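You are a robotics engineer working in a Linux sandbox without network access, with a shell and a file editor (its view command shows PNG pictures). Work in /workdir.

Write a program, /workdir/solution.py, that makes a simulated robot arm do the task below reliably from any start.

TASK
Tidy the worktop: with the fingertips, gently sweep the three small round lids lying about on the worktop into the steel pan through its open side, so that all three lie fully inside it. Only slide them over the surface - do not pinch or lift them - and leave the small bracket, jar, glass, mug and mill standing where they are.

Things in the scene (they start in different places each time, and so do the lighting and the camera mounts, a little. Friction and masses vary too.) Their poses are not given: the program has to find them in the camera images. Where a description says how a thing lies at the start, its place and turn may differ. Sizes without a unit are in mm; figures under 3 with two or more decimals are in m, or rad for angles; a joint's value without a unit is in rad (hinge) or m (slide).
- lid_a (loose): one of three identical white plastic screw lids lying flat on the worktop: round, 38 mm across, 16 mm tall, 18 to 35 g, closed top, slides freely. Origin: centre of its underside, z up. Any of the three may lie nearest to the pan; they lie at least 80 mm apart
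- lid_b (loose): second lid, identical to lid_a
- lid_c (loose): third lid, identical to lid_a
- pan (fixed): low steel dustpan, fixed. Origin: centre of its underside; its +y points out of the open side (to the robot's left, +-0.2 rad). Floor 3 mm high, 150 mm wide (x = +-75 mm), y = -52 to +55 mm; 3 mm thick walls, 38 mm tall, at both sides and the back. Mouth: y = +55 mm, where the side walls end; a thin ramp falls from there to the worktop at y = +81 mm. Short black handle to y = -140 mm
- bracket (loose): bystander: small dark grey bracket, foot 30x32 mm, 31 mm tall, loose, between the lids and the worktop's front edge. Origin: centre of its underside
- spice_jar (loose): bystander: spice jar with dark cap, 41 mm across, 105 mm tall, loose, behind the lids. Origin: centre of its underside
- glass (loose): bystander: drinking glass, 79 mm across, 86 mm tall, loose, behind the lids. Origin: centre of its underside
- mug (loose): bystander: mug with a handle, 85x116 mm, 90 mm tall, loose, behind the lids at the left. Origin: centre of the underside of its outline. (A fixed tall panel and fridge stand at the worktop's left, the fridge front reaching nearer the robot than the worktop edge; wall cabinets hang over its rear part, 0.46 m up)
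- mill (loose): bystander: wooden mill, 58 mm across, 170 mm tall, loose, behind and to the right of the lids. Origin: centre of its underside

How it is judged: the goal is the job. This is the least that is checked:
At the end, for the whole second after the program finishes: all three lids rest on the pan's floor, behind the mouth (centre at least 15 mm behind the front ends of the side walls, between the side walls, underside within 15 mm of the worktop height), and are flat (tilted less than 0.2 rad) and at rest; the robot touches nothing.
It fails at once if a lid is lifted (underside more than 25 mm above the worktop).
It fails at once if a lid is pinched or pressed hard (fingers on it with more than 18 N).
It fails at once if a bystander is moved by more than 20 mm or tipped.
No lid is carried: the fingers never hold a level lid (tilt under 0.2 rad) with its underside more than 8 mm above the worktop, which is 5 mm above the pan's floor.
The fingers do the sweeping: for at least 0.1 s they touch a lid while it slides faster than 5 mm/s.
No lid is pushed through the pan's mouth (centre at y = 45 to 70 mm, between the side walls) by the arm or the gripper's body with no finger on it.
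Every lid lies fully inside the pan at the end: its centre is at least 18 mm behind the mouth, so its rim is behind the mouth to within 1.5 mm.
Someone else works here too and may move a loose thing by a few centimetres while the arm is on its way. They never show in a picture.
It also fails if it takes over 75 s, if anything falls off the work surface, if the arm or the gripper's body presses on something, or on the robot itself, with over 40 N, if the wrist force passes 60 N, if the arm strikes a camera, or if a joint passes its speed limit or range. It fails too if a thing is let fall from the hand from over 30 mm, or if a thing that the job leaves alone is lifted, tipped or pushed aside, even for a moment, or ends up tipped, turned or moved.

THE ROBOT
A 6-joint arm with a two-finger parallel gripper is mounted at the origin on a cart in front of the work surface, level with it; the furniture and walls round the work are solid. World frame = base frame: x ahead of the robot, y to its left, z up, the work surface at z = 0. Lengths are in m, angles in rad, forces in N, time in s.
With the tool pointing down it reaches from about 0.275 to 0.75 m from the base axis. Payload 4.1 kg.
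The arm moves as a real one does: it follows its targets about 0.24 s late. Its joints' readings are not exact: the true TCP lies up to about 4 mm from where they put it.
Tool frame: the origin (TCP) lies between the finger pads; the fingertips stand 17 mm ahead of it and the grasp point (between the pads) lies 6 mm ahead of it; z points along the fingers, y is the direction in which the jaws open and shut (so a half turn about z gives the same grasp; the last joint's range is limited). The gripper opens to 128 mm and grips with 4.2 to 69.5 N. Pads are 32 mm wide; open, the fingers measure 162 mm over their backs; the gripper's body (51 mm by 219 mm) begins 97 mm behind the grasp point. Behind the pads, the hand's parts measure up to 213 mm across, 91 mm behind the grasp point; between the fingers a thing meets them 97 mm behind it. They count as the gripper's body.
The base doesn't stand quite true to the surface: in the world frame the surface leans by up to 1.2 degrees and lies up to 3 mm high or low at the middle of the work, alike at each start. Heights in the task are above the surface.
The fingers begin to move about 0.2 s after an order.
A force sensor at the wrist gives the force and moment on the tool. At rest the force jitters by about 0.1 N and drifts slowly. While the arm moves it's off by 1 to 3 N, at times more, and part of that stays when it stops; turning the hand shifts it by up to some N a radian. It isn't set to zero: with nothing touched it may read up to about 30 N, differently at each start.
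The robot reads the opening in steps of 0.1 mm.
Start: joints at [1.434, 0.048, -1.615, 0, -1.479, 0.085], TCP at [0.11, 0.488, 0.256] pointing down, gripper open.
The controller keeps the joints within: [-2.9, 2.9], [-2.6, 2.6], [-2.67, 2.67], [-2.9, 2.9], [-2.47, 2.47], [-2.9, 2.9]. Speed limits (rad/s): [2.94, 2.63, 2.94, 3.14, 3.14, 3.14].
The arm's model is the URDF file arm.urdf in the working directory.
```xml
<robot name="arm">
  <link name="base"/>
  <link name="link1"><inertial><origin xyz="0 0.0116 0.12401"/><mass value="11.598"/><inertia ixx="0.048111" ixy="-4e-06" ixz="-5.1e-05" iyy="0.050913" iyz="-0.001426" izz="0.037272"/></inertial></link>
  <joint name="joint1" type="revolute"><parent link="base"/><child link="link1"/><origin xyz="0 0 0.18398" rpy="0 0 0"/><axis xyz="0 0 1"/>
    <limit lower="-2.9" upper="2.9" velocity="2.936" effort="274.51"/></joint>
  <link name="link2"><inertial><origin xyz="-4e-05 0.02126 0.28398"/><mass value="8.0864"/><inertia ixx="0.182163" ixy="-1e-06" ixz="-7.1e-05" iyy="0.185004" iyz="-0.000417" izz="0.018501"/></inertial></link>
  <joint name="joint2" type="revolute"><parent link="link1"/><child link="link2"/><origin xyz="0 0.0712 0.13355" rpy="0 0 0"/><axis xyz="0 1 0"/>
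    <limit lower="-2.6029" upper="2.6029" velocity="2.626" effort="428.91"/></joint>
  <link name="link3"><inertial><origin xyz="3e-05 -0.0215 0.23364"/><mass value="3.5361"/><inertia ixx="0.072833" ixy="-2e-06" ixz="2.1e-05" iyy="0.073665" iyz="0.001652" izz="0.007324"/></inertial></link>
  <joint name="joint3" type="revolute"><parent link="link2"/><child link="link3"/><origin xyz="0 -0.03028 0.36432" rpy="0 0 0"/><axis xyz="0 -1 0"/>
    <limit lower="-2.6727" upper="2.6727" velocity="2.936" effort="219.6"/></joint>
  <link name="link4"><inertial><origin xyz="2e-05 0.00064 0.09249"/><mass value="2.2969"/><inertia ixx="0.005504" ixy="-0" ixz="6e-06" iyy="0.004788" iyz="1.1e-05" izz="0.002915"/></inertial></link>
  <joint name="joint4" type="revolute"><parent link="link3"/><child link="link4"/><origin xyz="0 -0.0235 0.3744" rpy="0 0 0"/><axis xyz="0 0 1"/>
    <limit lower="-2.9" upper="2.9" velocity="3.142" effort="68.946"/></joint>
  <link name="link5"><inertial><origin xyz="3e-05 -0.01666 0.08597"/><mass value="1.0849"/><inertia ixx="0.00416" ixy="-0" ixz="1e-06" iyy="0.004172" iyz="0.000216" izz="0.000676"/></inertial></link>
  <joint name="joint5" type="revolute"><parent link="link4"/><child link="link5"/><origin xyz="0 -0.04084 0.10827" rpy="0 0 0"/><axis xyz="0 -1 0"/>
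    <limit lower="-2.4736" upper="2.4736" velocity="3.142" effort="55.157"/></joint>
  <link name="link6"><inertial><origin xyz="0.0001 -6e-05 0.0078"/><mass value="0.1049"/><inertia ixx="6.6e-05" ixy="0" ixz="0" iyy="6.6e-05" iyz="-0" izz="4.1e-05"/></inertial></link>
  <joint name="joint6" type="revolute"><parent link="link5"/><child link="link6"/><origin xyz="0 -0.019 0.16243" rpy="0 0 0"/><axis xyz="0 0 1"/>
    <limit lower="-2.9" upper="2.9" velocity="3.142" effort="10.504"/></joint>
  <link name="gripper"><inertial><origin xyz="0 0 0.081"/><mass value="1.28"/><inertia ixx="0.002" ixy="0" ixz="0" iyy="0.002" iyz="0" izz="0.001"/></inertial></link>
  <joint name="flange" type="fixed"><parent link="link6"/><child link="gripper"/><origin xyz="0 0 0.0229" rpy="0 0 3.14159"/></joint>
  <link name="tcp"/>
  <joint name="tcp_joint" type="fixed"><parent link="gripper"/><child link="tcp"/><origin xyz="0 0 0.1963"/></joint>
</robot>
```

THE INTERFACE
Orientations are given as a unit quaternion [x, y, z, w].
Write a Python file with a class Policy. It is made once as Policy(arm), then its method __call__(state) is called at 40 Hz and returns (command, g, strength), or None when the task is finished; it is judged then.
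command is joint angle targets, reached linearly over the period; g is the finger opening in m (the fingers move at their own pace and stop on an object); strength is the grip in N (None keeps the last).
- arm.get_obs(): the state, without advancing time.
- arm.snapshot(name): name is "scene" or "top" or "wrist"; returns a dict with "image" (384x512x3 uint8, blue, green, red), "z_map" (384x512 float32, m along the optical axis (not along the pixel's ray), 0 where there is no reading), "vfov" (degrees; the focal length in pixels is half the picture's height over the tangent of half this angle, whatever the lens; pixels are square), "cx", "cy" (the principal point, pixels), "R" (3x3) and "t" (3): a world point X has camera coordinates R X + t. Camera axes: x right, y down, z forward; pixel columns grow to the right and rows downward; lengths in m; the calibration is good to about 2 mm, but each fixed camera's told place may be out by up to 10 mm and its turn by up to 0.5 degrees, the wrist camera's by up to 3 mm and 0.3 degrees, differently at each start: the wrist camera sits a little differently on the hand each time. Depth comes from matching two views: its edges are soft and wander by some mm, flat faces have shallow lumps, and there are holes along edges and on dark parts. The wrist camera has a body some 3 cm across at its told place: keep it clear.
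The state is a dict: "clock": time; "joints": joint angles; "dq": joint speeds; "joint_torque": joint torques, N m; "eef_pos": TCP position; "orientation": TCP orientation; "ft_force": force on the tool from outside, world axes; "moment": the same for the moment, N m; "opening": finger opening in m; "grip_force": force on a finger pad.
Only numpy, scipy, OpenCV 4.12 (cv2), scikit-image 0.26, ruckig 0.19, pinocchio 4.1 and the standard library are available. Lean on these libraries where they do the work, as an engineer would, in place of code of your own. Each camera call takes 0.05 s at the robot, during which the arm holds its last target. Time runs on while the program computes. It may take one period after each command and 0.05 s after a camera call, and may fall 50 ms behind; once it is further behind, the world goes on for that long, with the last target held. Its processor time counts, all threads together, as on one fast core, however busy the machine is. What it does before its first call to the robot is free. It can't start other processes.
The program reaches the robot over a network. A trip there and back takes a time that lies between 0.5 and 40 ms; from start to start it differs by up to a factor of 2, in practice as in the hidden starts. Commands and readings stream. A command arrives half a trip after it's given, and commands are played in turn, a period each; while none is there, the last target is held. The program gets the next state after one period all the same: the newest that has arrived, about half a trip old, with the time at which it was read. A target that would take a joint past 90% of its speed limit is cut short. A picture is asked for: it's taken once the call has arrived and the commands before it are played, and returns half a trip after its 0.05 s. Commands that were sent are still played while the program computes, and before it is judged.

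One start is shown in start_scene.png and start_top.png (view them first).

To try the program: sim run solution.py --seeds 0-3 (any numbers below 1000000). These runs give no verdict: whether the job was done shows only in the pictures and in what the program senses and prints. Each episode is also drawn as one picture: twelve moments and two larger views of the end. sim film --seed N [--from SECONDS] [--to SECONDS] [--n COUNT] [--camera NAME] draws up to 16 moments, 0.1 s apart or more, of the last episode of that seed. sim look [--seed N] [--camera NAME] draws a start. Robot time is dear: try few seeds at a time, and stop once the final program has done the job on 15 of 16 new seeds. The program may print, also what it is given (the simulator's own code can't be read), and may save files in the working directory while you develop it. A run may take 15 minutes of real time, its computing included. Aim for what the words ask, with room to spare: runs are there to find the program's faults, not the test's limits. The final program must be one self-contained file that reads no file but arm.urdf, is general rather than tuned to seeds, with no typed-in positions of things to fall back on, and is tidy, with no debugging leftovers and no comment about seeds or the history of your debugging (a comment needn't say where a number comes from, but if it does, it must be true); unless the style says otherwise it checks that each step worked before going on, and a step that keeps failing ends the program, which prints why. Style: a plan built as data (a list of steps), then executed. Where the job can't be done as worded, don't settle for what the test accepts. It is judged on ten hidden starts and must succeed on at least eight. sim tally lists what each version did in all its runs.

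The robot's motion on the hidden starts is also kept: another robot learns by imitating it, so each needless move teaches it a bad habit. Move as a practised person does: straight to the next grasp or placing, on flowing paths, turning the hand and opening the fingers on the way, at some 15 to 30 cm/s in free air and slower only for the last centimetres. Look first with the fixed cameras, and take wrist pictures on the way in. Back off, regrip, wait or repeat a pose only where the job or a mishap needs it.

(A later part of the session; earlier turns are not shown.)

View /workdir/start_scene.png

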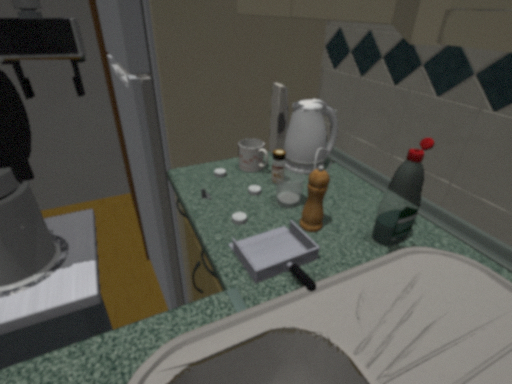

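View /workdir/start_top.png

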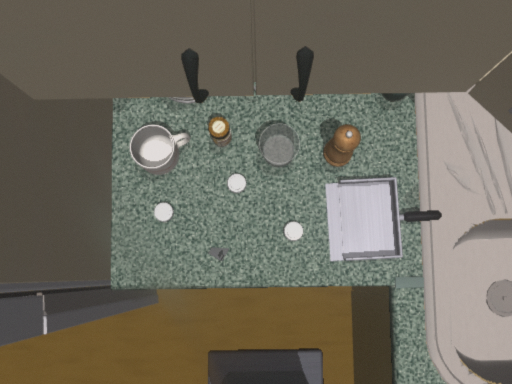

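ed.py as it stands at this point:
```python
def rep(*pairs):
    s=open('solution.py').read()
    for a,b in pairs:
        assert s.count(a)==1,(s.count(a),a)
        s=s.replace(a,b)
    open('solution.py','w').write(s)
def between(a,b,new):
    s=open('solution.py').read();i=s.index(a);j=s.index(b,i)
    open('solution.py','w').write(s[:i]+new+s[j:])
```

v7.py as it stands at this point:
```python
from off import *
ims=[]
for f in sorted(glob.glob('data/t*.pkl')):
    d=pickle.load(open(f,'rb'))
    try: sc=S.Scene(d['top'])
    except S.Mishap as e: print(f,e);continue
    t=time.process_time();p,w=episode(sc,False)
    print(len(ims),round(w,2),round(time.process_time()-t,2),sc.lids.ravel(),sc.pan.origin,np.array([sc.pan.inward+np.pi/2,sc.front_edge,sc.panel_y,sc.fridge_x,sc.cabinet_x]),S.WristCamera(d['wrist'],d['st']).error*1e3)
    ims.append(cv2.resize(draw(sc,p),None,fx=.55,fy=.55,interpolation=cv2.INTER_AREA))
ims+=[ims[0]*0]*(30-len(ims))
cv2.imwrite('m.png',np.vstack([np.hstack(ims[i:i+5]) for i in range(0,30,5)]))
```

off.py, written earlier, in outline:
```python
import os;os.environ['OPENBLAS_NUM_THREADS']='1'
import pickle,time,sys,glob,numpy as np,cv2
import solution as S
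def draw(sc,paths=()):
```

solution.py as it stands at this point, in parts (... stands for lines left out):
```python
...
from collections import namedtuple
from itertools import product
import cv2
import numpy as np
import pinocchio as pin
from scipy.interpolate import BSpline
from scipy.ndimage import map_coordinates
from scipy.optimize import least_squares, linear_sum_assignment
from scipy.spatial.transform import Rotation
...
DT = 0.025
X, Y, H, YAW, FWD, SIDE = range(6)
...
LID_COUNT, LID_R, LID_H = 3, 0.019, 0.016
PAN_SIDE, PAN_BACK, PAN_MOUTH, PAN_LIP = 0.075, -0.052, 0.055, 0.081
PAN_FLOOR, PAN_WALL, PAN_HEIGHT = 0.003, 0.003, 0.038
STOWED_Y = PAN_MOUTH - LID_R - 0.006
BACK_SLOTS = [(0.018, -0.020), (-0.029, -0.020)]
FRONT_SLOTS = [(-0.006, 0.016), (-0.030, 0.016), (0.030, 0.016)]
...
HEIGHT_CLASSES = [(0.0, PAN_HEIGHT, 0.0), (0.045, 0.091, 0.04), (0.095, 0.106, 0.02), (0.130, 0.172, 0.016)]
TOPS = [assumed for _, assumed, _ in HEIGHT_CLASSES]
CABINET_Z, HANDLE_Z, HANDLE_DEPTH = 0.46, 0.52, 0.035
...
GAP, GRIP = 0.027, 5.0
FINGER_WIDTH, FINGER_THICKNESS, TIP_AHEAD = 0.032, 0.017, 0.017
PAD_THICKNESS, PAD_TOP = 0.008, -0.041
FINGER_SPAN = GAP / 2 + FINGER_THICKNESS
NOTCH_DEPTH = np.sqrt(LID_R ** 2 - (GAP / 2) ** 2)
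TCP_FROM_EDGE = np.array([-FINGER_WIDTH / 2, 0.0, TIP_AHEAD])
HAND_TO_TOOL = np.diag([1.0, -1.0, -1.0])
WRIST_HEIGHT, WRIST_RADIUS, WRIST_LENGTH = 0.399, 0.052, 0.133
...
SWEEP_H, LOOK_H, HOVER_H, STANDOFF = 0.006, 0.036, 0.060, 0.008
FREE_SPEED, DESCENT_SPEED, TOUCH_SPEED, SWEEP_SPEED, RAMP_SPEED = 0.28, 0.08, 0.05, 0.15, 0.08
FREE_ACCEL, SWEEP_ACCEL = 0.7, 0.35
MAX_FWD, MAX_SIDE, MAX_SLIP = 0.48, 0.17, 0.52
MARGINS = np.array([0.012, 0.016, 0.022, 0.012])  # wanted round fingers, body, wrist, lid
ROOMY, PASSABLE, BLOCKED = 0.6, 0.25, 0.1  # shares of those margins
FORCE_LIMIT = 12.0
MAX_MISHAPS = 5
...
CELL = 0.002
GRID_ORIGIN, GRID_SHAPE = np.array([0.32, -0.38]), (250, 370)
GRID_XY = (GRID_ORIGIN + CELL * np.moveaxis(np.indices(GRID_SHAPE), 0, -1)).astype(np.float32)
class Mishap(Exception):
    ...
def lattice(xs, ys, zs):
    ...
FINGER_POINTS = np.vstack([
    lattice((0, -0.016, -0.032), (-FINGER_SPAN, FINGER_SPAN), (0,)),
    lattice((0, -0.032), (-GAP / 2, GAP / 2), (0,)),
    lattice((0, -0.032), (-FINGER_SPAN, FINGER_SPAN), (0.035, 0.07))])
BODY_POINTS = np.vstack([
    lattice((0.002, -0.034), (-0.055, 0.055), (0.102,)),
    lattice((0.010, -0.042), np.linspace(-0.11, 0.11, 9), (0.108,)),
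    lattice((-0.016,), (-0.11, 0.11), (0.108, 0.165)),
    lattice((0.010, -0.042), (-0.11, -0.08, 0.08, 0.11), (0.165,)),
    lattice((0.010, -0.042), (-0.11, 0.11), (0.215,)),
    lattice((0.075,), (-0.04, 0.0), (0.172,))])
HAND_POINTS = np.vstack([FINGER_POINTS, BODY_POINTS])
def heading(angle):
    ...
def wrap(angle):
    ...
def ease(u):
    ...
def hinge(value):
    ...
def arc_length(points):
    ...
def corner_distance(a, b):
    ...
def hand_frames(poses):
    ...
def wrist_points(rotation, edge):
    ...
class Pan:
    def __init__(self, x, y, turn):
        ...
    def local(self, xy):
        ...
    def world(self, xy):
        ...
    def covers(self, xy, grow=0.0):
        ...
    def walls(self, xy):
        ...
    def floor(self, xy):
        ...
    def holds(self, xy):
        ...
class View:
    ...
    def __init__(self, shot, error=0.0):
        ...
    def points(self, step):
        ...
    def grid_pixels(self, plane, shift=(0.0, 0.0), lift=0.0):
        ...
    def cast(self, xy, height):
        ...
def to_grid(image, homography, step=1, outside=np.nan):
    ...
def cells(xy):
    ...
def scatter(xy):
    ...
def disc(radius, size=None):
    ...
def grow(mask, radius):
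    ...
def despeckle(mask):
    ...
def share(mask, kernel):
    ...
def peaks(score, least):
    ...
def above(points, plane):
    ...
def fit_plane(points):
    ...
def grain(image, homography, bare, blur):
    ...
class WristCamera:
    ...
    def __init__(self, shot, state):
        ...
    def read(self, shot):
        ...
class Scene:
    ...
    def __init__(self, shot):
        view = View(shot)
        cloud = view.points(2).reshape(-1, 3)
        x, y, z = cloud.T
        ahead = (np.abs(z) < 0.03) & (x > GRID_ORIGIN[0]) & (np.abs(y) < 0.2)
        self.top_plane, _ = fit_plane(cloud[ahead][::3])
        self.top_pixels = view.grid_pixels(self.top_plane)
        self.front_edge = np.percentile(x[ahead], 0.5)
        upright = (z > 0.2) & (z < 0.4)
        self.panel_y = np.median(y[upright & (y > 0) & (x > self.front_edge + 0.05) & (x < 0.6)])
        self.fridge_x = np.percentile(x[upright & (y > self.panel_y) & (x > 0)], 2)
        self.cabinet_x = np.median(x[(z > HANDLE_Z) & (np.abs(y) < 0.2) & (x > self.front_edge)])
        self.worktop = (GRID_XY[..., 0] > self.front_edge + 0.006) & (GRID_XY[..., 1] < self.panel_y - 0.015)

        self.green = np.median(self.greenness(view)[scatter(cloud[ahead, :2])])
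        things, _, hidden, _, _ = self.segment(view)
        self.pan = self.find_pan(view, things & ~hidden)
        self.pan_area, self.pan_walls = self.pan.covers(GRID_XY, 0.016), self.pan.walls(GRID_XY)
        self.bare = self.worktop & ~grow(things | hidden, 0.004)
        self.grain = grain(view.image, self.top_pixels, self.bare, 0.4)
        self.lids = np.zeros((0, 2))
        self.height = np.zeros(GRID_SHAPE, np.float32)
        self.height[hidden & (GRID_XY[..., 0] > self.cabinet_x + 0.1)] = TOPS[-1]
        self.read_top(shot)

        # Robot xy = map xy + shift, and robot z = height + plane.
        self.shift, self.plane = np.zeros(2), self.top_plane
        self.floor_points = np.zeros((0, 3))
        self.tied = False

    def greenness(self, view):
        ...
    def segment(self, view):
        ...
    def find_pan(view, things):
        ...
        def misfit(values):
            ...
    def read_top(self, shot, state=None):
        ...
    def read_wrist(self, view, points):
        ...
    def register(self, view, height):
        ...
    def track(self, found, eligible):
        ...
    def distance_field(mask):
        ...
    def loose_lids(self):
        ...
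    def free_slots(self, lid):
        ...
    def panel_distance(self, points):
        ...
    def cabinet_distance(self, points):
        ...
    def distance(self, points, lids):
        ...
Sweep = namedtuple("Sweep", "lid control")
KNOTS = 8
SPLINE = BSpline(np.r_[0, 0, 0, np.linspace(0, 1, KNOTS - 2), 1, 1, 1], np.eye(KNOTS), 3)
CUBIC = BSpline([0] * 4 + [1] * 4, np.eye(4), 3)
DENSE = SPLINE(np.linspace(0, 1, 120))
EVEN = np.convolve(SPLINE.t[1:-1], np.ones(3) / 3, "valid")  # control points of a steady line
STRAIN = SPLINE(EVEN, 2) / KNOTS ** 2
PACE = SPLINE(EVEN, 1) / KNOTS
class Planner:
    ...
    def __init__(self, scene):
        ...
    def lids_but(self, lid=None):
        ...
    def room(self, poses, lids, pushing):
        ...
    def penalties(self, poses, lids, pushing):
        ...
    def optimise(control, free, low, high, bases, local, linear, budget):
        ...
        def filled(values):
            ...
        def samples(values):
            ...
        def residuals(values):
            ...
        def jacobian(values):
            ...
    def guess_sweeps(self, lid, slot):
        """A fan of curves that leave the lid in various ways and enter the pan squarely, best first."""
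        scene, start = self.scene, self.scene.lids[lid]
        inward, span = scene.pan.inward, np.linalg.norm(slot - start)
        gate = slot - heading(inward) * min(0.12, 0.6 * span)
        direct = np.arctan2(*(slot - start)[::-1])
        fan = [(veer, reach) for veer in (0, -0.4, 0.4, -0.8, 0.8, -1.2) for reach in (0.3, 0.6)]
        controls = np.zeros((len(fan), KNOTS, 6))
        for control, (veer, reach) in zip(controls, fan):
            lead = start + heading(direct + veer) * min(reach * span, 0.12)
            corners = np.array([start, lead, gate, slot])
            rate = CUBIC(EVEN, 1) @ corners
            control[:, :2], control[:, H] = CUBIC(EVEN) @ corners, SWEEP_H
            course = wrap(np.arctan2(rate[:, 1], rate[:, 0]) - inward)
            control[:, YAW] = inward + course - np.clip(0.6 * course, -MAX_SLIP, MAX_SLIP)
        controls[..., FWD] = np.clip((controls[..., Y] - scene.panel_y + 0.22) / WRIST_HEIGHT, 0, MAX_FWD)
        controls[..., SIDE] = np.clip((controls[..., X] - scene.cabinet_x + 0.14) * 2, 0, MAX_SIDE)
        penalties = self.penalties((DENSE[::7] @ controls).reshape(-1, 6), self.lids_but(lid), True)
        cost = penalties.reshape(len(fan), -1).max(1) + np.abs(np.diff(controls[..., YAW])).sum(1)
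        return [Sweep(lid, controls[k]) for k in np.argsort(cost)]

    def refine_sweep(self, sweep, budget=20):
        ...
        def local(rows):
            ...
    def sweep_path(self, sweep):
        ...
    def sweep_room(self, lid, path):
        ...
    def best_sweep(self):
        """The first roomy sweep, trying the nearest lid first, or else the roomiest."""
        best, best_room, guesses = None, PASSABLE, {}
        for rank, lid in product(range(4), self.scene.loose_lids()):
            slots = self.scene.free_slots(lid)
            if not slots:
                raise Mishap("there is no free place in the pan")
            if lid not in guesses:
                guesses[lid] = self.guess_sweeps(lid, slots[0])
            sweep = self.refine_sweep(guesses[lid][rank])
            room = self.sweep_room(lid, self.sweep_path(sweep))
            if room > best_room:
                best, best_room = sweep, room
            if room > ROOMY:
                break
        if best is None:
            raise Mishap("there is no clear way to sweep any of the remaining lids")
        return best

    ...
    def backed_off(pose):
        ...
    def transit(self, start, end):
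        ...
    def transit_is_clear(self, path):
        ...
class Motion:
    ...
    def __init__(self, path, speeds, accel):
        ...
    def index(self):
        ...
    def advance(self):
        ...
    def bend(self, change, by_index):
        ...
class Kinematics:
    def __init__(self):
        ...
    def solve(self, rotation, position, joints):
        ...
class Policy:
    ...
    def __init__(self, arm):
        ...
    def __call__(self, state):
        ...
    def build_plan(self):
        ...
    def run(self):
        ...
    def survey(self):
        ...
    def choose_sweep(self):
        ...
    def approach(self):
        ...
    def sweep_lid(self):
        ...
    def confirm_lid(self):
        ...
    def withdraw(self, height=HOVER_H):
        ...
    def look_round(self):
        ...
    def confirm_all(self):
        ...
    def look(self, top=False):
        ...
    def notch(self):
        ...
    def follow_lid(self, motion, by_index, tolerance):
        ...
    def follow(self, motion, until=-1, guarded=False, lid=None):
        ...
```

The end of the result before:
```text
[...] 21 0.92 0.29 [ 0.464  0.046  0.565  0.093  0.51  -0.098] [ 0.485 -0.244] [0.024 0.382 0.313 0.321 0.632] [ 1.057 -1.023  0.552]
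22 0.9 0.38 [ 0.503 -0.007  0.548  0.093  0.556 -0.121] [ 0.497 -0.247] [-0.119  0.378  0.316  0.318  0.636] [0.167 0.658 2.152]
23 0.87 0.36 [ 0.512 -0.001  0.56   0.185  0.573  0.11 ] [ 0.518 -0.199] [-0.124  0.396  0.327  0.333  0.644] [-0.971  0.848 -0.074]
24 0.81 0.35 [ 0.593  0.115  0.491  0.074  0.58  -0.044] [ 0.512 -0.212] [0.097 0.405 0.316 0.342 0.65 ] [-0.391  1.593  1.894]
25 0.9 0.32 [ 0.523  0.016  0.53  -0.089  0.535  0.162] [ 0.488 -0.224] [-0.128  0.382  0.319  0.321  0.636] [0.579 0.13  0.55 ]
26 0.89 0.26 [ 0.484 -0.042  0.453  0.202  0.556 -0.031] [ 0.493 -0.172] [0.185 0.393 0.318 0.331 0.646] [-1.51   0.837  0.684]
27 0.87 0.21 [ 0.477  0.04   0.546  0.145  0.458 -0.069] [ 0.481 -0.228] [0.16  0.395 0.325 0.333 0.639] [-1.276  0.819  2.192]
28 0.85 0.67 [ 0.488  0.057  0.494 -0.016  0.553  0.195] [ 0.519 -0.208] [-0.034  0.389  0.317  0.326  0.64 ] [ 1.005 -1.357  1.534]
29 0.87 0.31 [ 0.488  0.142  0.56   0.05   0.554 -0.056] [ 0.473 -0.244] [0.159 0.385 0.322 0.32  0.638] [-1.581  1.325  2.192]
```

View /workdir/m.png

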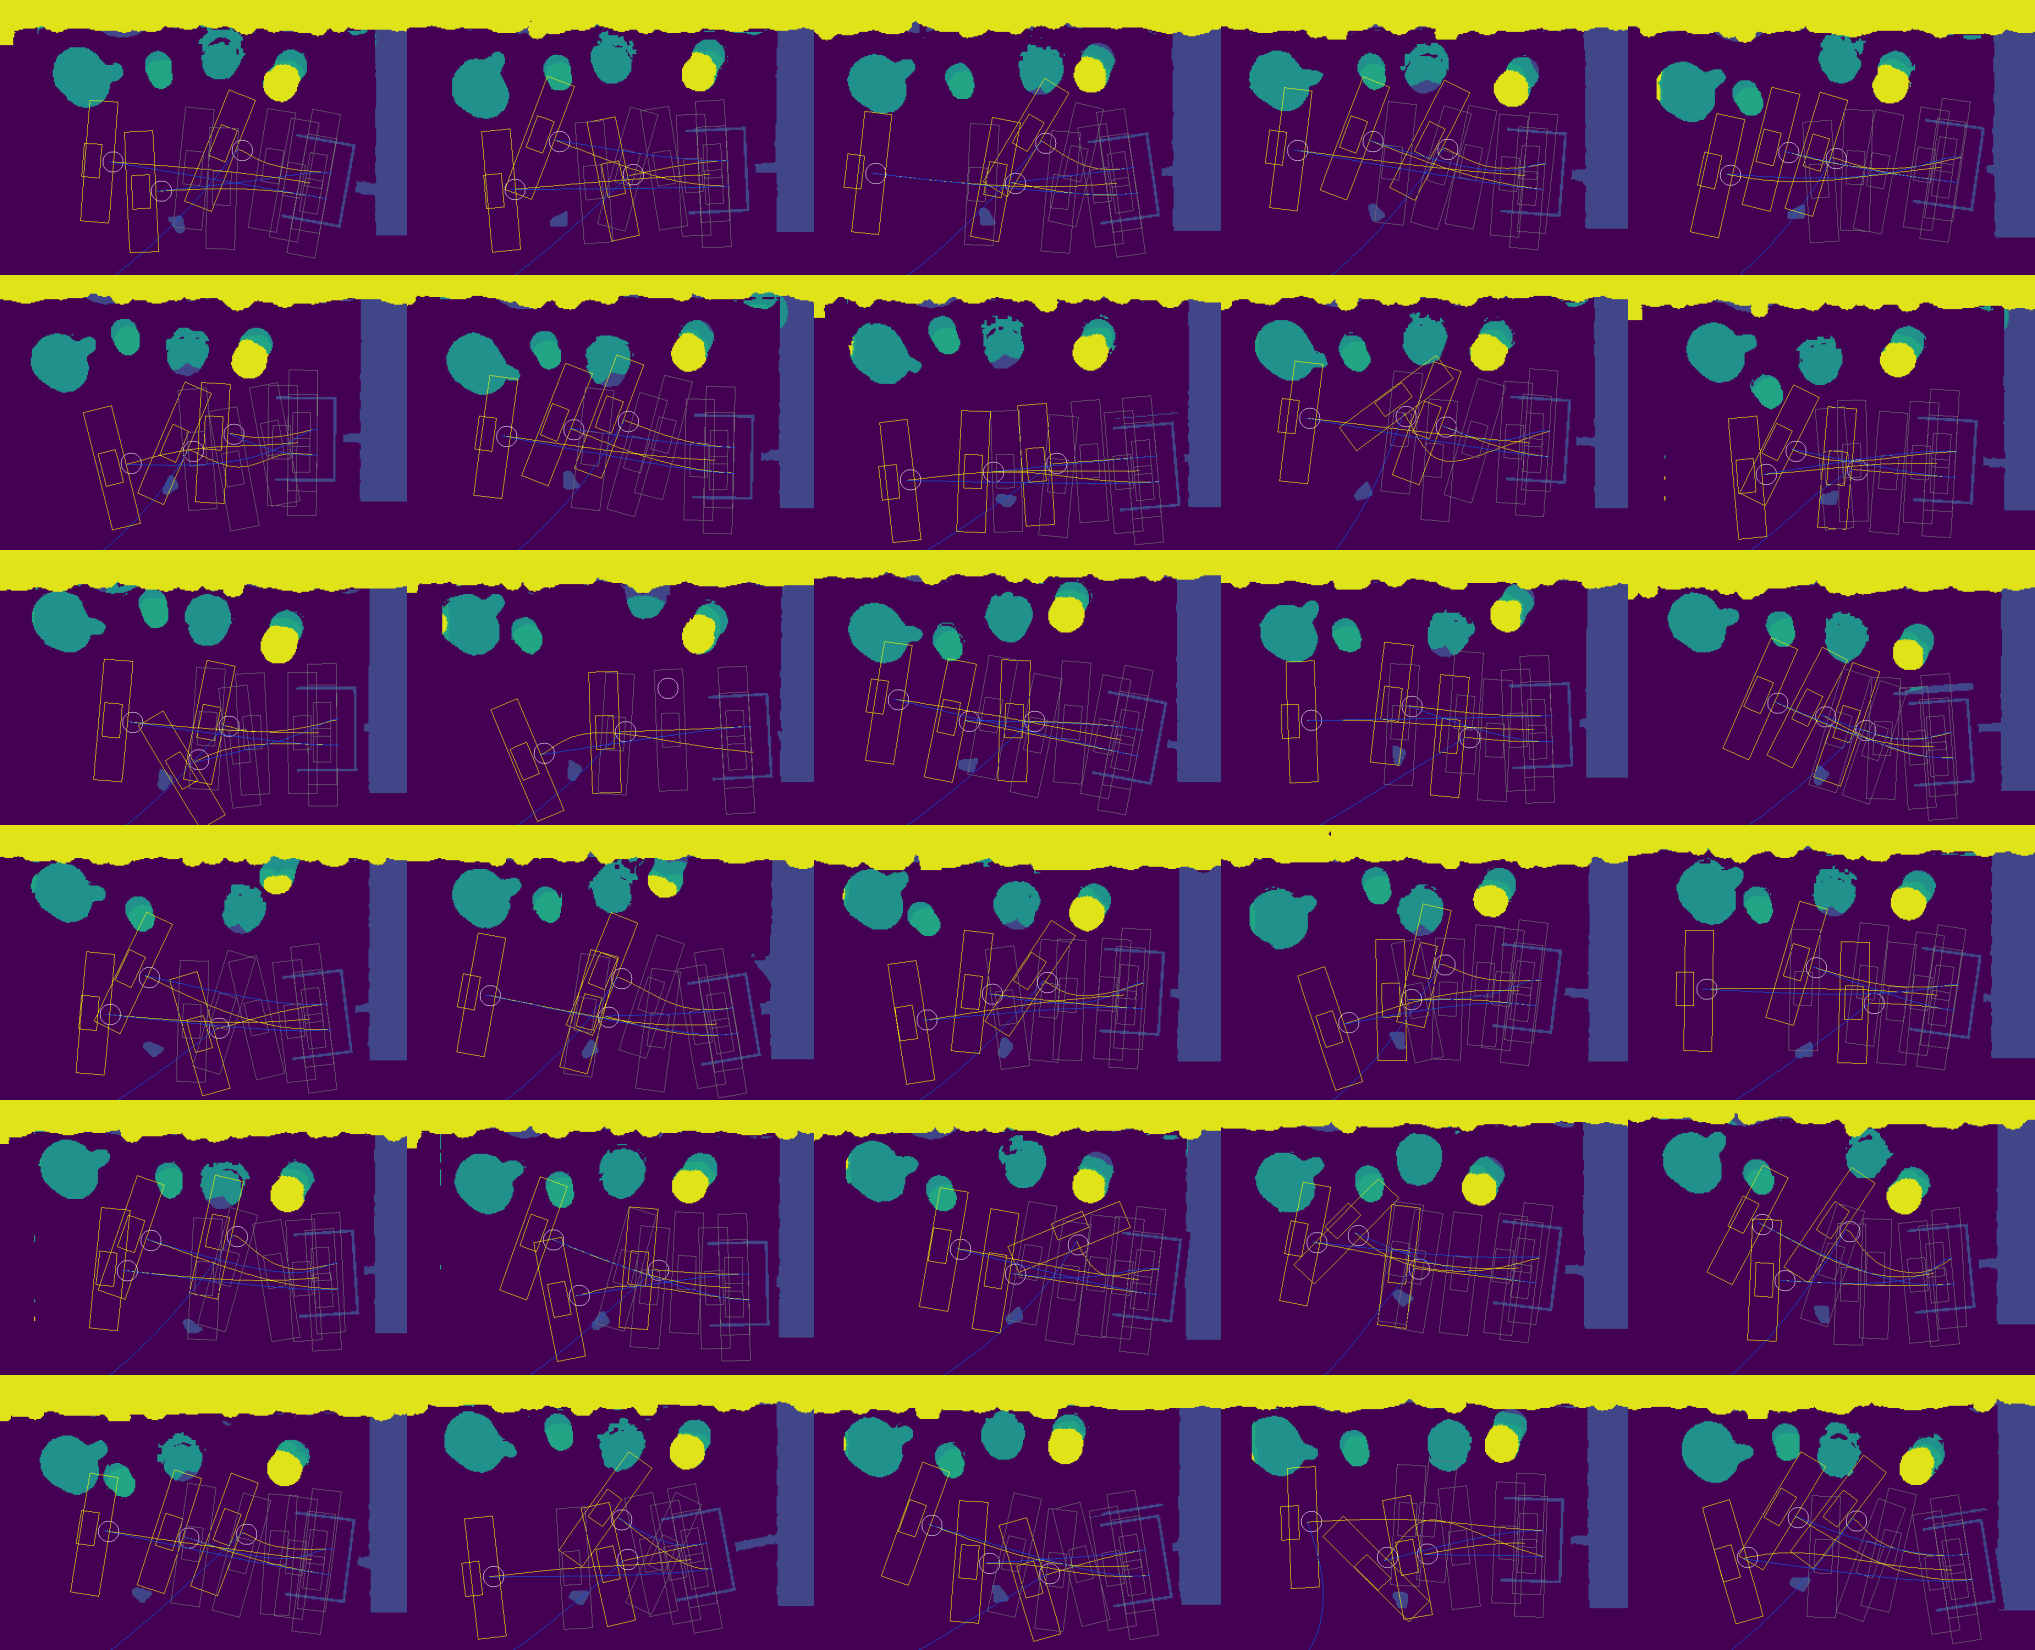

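```bash
cd /workdir; python3 - <<'E'
from ed import *
rep(("self.panel_y - 0.015)\n\n","self.panel_y - 0.025)\n\n"),
("fan = [(veer, reach) for veer in (0, -0.4, 0.4, -0.8, 0.8, -1.2) for reach in (0.3, 0.6)]","""fan = list(product((0, -0.4, 0.4, -0.8, 0.8, -1.2), (0.3, 0.6), (0.6,)))
        fan += product((-0.6, -0.9, -1.2), (0.4, 0.7), (0,))"""),
("for control, (veer, reach) in","for control, (veer, reach, slip) in"),
("""np.clip(0.6 * course, -MAX_SLIP, MAX_SLIP)
""","""np.clip(slip * course, -MAX_SLIP, MAX_SLIP)
            control[:, FWD] = 0.3 * hinge(inward - control[:, YAW] - 0.3)
"""),
("""        controls[..., FWD] = np.clip((controls[..., Y] - scene.panel_y + 0.22) / WRIST_HEIGHT, 0, MAX_FWD)
""","""        from_panel = (controls[..., Y] - scene.panel_y + 0.22) / WRIST_HEIGHT
        controls[..., FWD] = np.minimum(np.maximum(controls[..., FWD], from_panel), MAX_FWD)
"""),
("product(range(4), self","product(range(8), self"),
("            if room > ROOMY:\n","            if best_room > max(ROOMY - 0.1 * rank, PASSABLE):\n"),
)
E
cat > dbg.txt <<'E'

import pickle as _pk, time as _t, os as _os
np.set_printoptions(precision=4,suppress=True,linewidth=200)
_Base=Policy
class _Arm:
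    def __init__(s,a): s.a=a;s.pics=[]
    def get_obs(s): return s.a.get_obs()
    def snapshot(s,n):
        c=s.a.snapshot(n);s.pics.append((n,s.a.get_obs(),c));return c
class Policy(_Base):
    def __init__(s,arm):
        super().__init__(_Arm(arm));s.log=[];s.ev=[]
    def __call__(s,st):
        r=super().__call__(st)
        if r is None:
            F=np.array([l[0]['ft_force'] for l in s.log])
            n='runs/%.4f.pkl'%s.arm.pics[0][2]['t'][0]
            if len(F): print(n,'pan-local',s.scene.pan.local(s.scene.lids).ravel().round(3),'maxgrip',max(l[0]['grip_force'] for l in s.log))
            _pk.dump((s.log,s.arm.pics,s.ev),open(n,'wb'))
        else: s.log.append((st,s.pose.copy(),s.joints.copy()))
        return r
    def look(s,top=False):
        old=s.scene.lids.copy();h=s.scene.height.copy()
        seen=super().look(top);sc=s.scene
        print('%.2f look h=%.3f'%(s.state['clock'],s.pose[2]),'top'*top,'seen',[int(k) for k in seen],'d',((sc.lids-old)*1e3).round(1).ravel().tolist(),'shift',(sc.shift*1e3).round(1),'pl',(sc.plane*1e3).round(1),'map+-',int((sc.height>h).sum()),int((sc.height<h).sum()))
        s.ev.append((sc.height.copy(),sc.lids.copy()))
        return seen
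    def choose_sweep(s):
        super().choose_sweep();p=s.planner.sweep_path(s.sweep)
        print('  lid',s.sweep.lid,p[0].round(3),'room %.2f'%s.planner.sweep_room(s.sweep.lid,p))
E
mkdir -p runs; python3 v7.py | awk '$2<0.8'; cat solution.py dbg.txt > dev.py; sim run dev.py --seeds 0-1
```

```text
10 0.78 0.19 [ 0.438 -0.002  0.499 -0.057  0.506  0.118] [ 0.493 -0.235] [0.007 0.372 0.318 0.314 0.628] [-0.699  2.229  0.386]
14 0.72 0.31 [ 0.491 -0.073  0.516  0.     0.541  0.087] [ 0.469 -0.212] [0.073 0.375 0.312 0.317 0.629] [-0.56   0.781  2.316]
28 0.43 0.58 [ 0.488  0.057  0.494 -0.016  0.553  0.195] [ 0.519 -0.208] [-0.034  0.389  0.317  0.326  0.64 ] [ 1.005 -1.357  1.534]
seed 0: ran (23.13 s, 0.93 s of it while the program computed)
  peaks (forces smoothed over 0.04 s; joint_speed as a share of its limit): {'wrist_N': 1.05, 'joint_speed': 0.37}
  printed:
      lid 2 [ 0.591  0.001  0.004 -2.03   0.     0.17 ] room 0.90
    2.65 look h=0.115  seen [0, 1] d [-1.0, -1.1, -2.4, -0.5, 0.0, 0.0] shift [-7.9 -0.2] pl [  6.6 -11.5  -6.1] map+- 0 0
    3.78 look h=0.035  seen [0, 2] d [0.3, -1.3, 0.0, 0.0, -1.7, 0.0] shift [-6.8  0. ] pl [  6.9 -13.8  -6. ] map+- 153 0
    5.58 look h=0.004  seen [2] d [0.0, 0.0, 0.0, 0.0, -2.0, 0.2] shift [-6.1  0.3] pl [  6.6 -12.9  -5.9] map+- 0 0
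    7.71 look h=0.009 top seen [2] d [0.5, 2.6, 2.3, 0.6, -2.9, -5.1] shift [-4.1  0.5] pl [  6.6 -12.2  -5.9] map+- 265 619
      lid 0 [ 0.47   0.097  0.006 -1.471  0.009 -0.   ] room 0.96
    9.60 look h=0.037  seen [0] d [-1.1, -1.2, 0.0, 0.0, 0.0, 0.0] shift [-7.1 -0.2] pl [  6.6 -11.7  -5.7] map+- 11 0
    11.70 look h=0.006  seen [0] d [-1.1, 0.8, 0.0, 0.0, 0.0, 0.0] shift [-6.2 -0.1] pl [  6.2 -12.5  -5.5] map+- 0 0
    13.68 look h=0.009 top seen [0, 2] d [-3.3, -6.5, 0.0, 0.0, -1.1, -1.2] shift [-4.2 -0.2] pl [  6.9 -11.7  -5.8] map+- 119 319
      lid 1 [ 0.588  0.206  0.004 -1.964  0.284  0.141] room 0.42
    16.09 look h=0.037  seen [1] d [0.0, 0.0, -1.8, -1.6, 0.0, 0.0] shift [-8.8  0.3] pl [  7.4 -14.   -6.4] map+- 54 0
    19.24 look h=0.006  seen [1] d [0.0, 0.0, -2.5, 1.2, 0.0, 0.0] shift [-6.4 -0. ] pl [  6.9 -14.5  -6. ] map+- 0 0
    20.74 look h=0.009  seen [0, 1, 2] d [2.0, -1.2, 0.3, -3.5, 2.6, -0.3] shift [-6.4 -0. ] pl [  6.3 -12.9  -5.8] map+- 0 0
    21.60 look h=0.060  seen [0, 1, 2] d [-1.6, -0.9, -2.1, -4.2, -1.3, -0.8] shift [-4.9  1. ] pl [  5.9 -12.5  -5.6] map+- 0 0
    All three lids lie in the pan.
    runs/0.0115.pkl pan-local [-0.03  -0.02  -0.008  0.017  0.017 -0.019] maxgrip 0.3145297677383496
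seed 1: ran (22.84 s, 0.95 s of it while the program computed)
  peaks (forces smoothed over 0.04 s; joint_speed as a share of its limit): {'wrist_N': 1.01, 'joint_speed': 0.45}
  printed:
      lid 0 [ 0.471 -0.009  0.006 -1.992  0.052 -0.009] room 0.91
    2.73 look h=0.102  seen [1] d [0.0, 0.0, -2.1, -3.1, 0.0, 0.0] shift [  4.8 -12.3] pl [  3.9 -14.5  -5.2] map+- 0 0
    3.48 look h=0.037  seen [0, 2] d [-0.7, -0.4, 0.0, 0.0, -2.5, -0.3] shift [  4.6 -11.7] pl [  3.4 -14.5  -5. ] map+- 0 0
    4.90 look h=0.006  seen [0] d [-0.5, -0.5, 0.0, 0.0, 0.0, 0.0] shift [  4.8 -11.6] pl [  2.8 -15.   -4.6] map+- 0 0
    6.88 look h=0.009 top seen [0] d [0.5, -4.9, 1.9, 2.8, 2.4, 2.0] shift [  5.5 -11. ] pl [  3.4 -11.8  -4.9] map+- 145 406
      lid 2 [ 0.573  0.018  0.006 -2.183  0.085  0.036] room 0.98
    8.40 look h=0.036  seen [2] d [0.0, 0.0, 0.0, 0.0, -0.4, -2.3] shift [  4.3 -11.3] pl [  4.5 -12.3  -5.4] map+- 87 0
    9.65 look h=0.006  seen [2] d [0.0, 0.0, 0.0, 0.0, -0.9, 0.2] shift [  4.4 -11.2] pl [  4.3 -12.7  -5.2] map+- 0 0
    12.45 look h=0.009 top seen [0, 2] d [0.1, -1.2, 0.1, 0.2, -1.0, -3.4] shift [  5.5 -11.3] pl [  4.6 -11.4  -5.4] map+- 359 288
    12.4 s, choose_sweep: there is no clear way to sweep any of the remaining lids.
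    13.90 look h=0.090 top seen [0, 2] d [0.1, -0.1, -0.0, -0.1, 0.6, -1.7] shift [  5.4 -11.2] pl [  3.3 -11.   -4.8] map+- 315 169
      lid 1 [ 0.502  0.243  0.006 -1.723  0.294  0.009] room 0.29
    16.17 look h=0.035  seen [1] d [0.0, 0.0, -0.7, -2.1, 0.0, 0.0] shift [  3.8 -11.7] pl [  3.7 -12.5  -5.2] map+- 29 0
    18.94 look h=0.006  seen [1] d [0.0, 0.0, -1.4, -0.8, 0.0, 0.0] shift [  4.9 -11.4] pl [  3.6 -12.9  -5. ] map+- 0 0
    20.59 look h=0.009  seen [0, 1, 2] d [0.2, -0.2, -2.2, -4.0, 0.3, -0.1] shift [  5.2 -11.1] pl [  3.6 -12.4  -5. ] map+- 0 0
    21.39 look h=0.060  seen [0, 1, 2] d [-0.0, 0.0, -0.5, -2.5, -0.5, -0.5] shift [  5.2 -11. ] pl [  3.2 -12.1  -4.9] map+- 0 0
    All three lids lie in the pan.
    runs/0.0094.pkl pan-local [ 0.017 -0.019 -0.006  0.017 -0.03  -0.019] maxgrip 0.21147201551912076
seed 0 drawn, picture: /workdir/pics/film_40_0.png
seed 1 drawn, picture: /workdir/pics/film_40_1.png
2 run
```

View /workdir/pics/film_40_0.png

```bash
cd /workdir; cat > rv.py <<'E'
from off import *
log,pics,ev=pickle.load(open(sys.argv[1],'rb'))
ims=[p[2]['image'] for p in pics]
ims=[cv2.resize(i,(400,300)) for i in ims]
for h,l in ev[-3::-3][::-1][:5]:
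    im=cv2.applyColorMap((h/.18*255).astype('u1'),cv2.COLORMAP_VIRIDIS)
    for c in l:cv2.circle(im,tuple(S.cells(c)[::-1].astype(int).tolist()),9,(255,255,255))
    ims.append(cv2.resize(im[::-1,::-1],(400,300),interpolation=0))
t=np.array([l[0]['clock'] for l in log]);P=np.array([l[0]['eef_pos'] for l in log]);v=np.linalg.norm(np.diff(P,axis=0),axis=1)/np.maximum(np.diff(t),1e-3)
ims+=[ims[0]*0]*(-len(ims)%5)
g=np.zeros((300,2000,3),'u1')
for y,c in((v,(0,255,255)),(P[1:,2],(0,255,0))):cv2.polylines(g,[np.c_[t[1:]*2000/t[-1],299-y*1000].astype(np.int32)],False,c)
for k in range(int(t[-1])+1):cv2.putText(g,str(k),(int(k*2000/t[-1]),12),0,.4,(255,255,255))
cv2.imwrite('m.png',np.vstack([np.hstack(ims[i:i+5]) for i in range(0,len(ims),5)]+[g]))
print([(round(t[i],2),round(d,2)) for i,d in enumerate(np.diff(t)) if d>.04])
E
python3 rv.py runs/0.0094.pkl | sed 's/np.float64//g'
```

View /workdir/m.png

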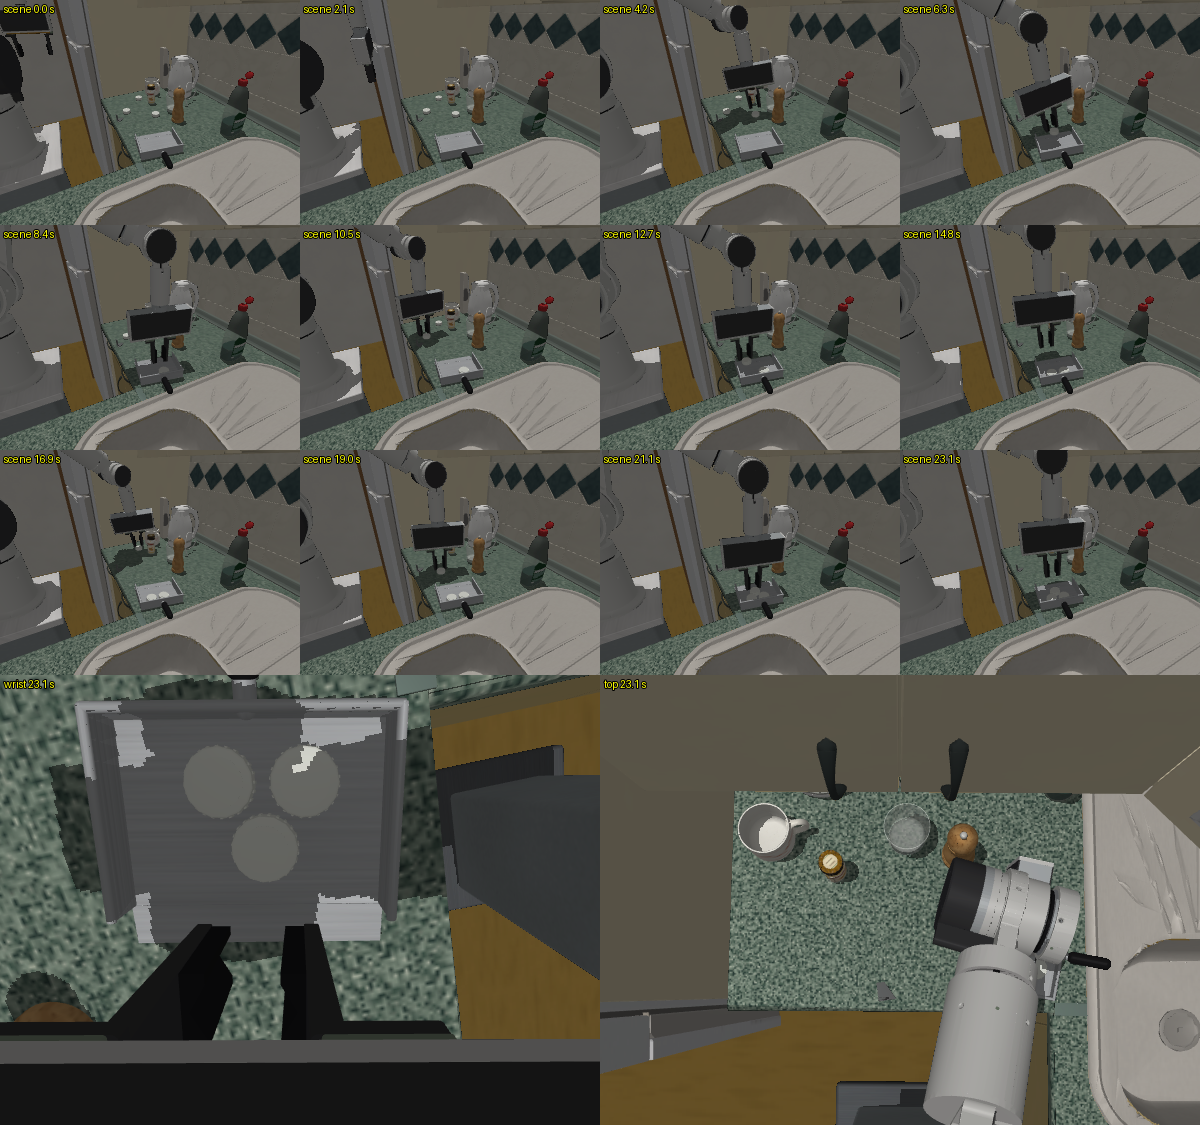

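```text
[((0.0), (0.3)), ((2.72), (0.07)), ((3.48), (0.07)), ((4.9), (0.08)), ((6.88), (0.19)), ((8.4), (0.07)), ((9.65), (0.07)), ((12.45), (0.53)), ((13.9), (0.34)), ((16.17), (0.08)), ((18.94), (0.07)), ((20.59), (0.07))]
```

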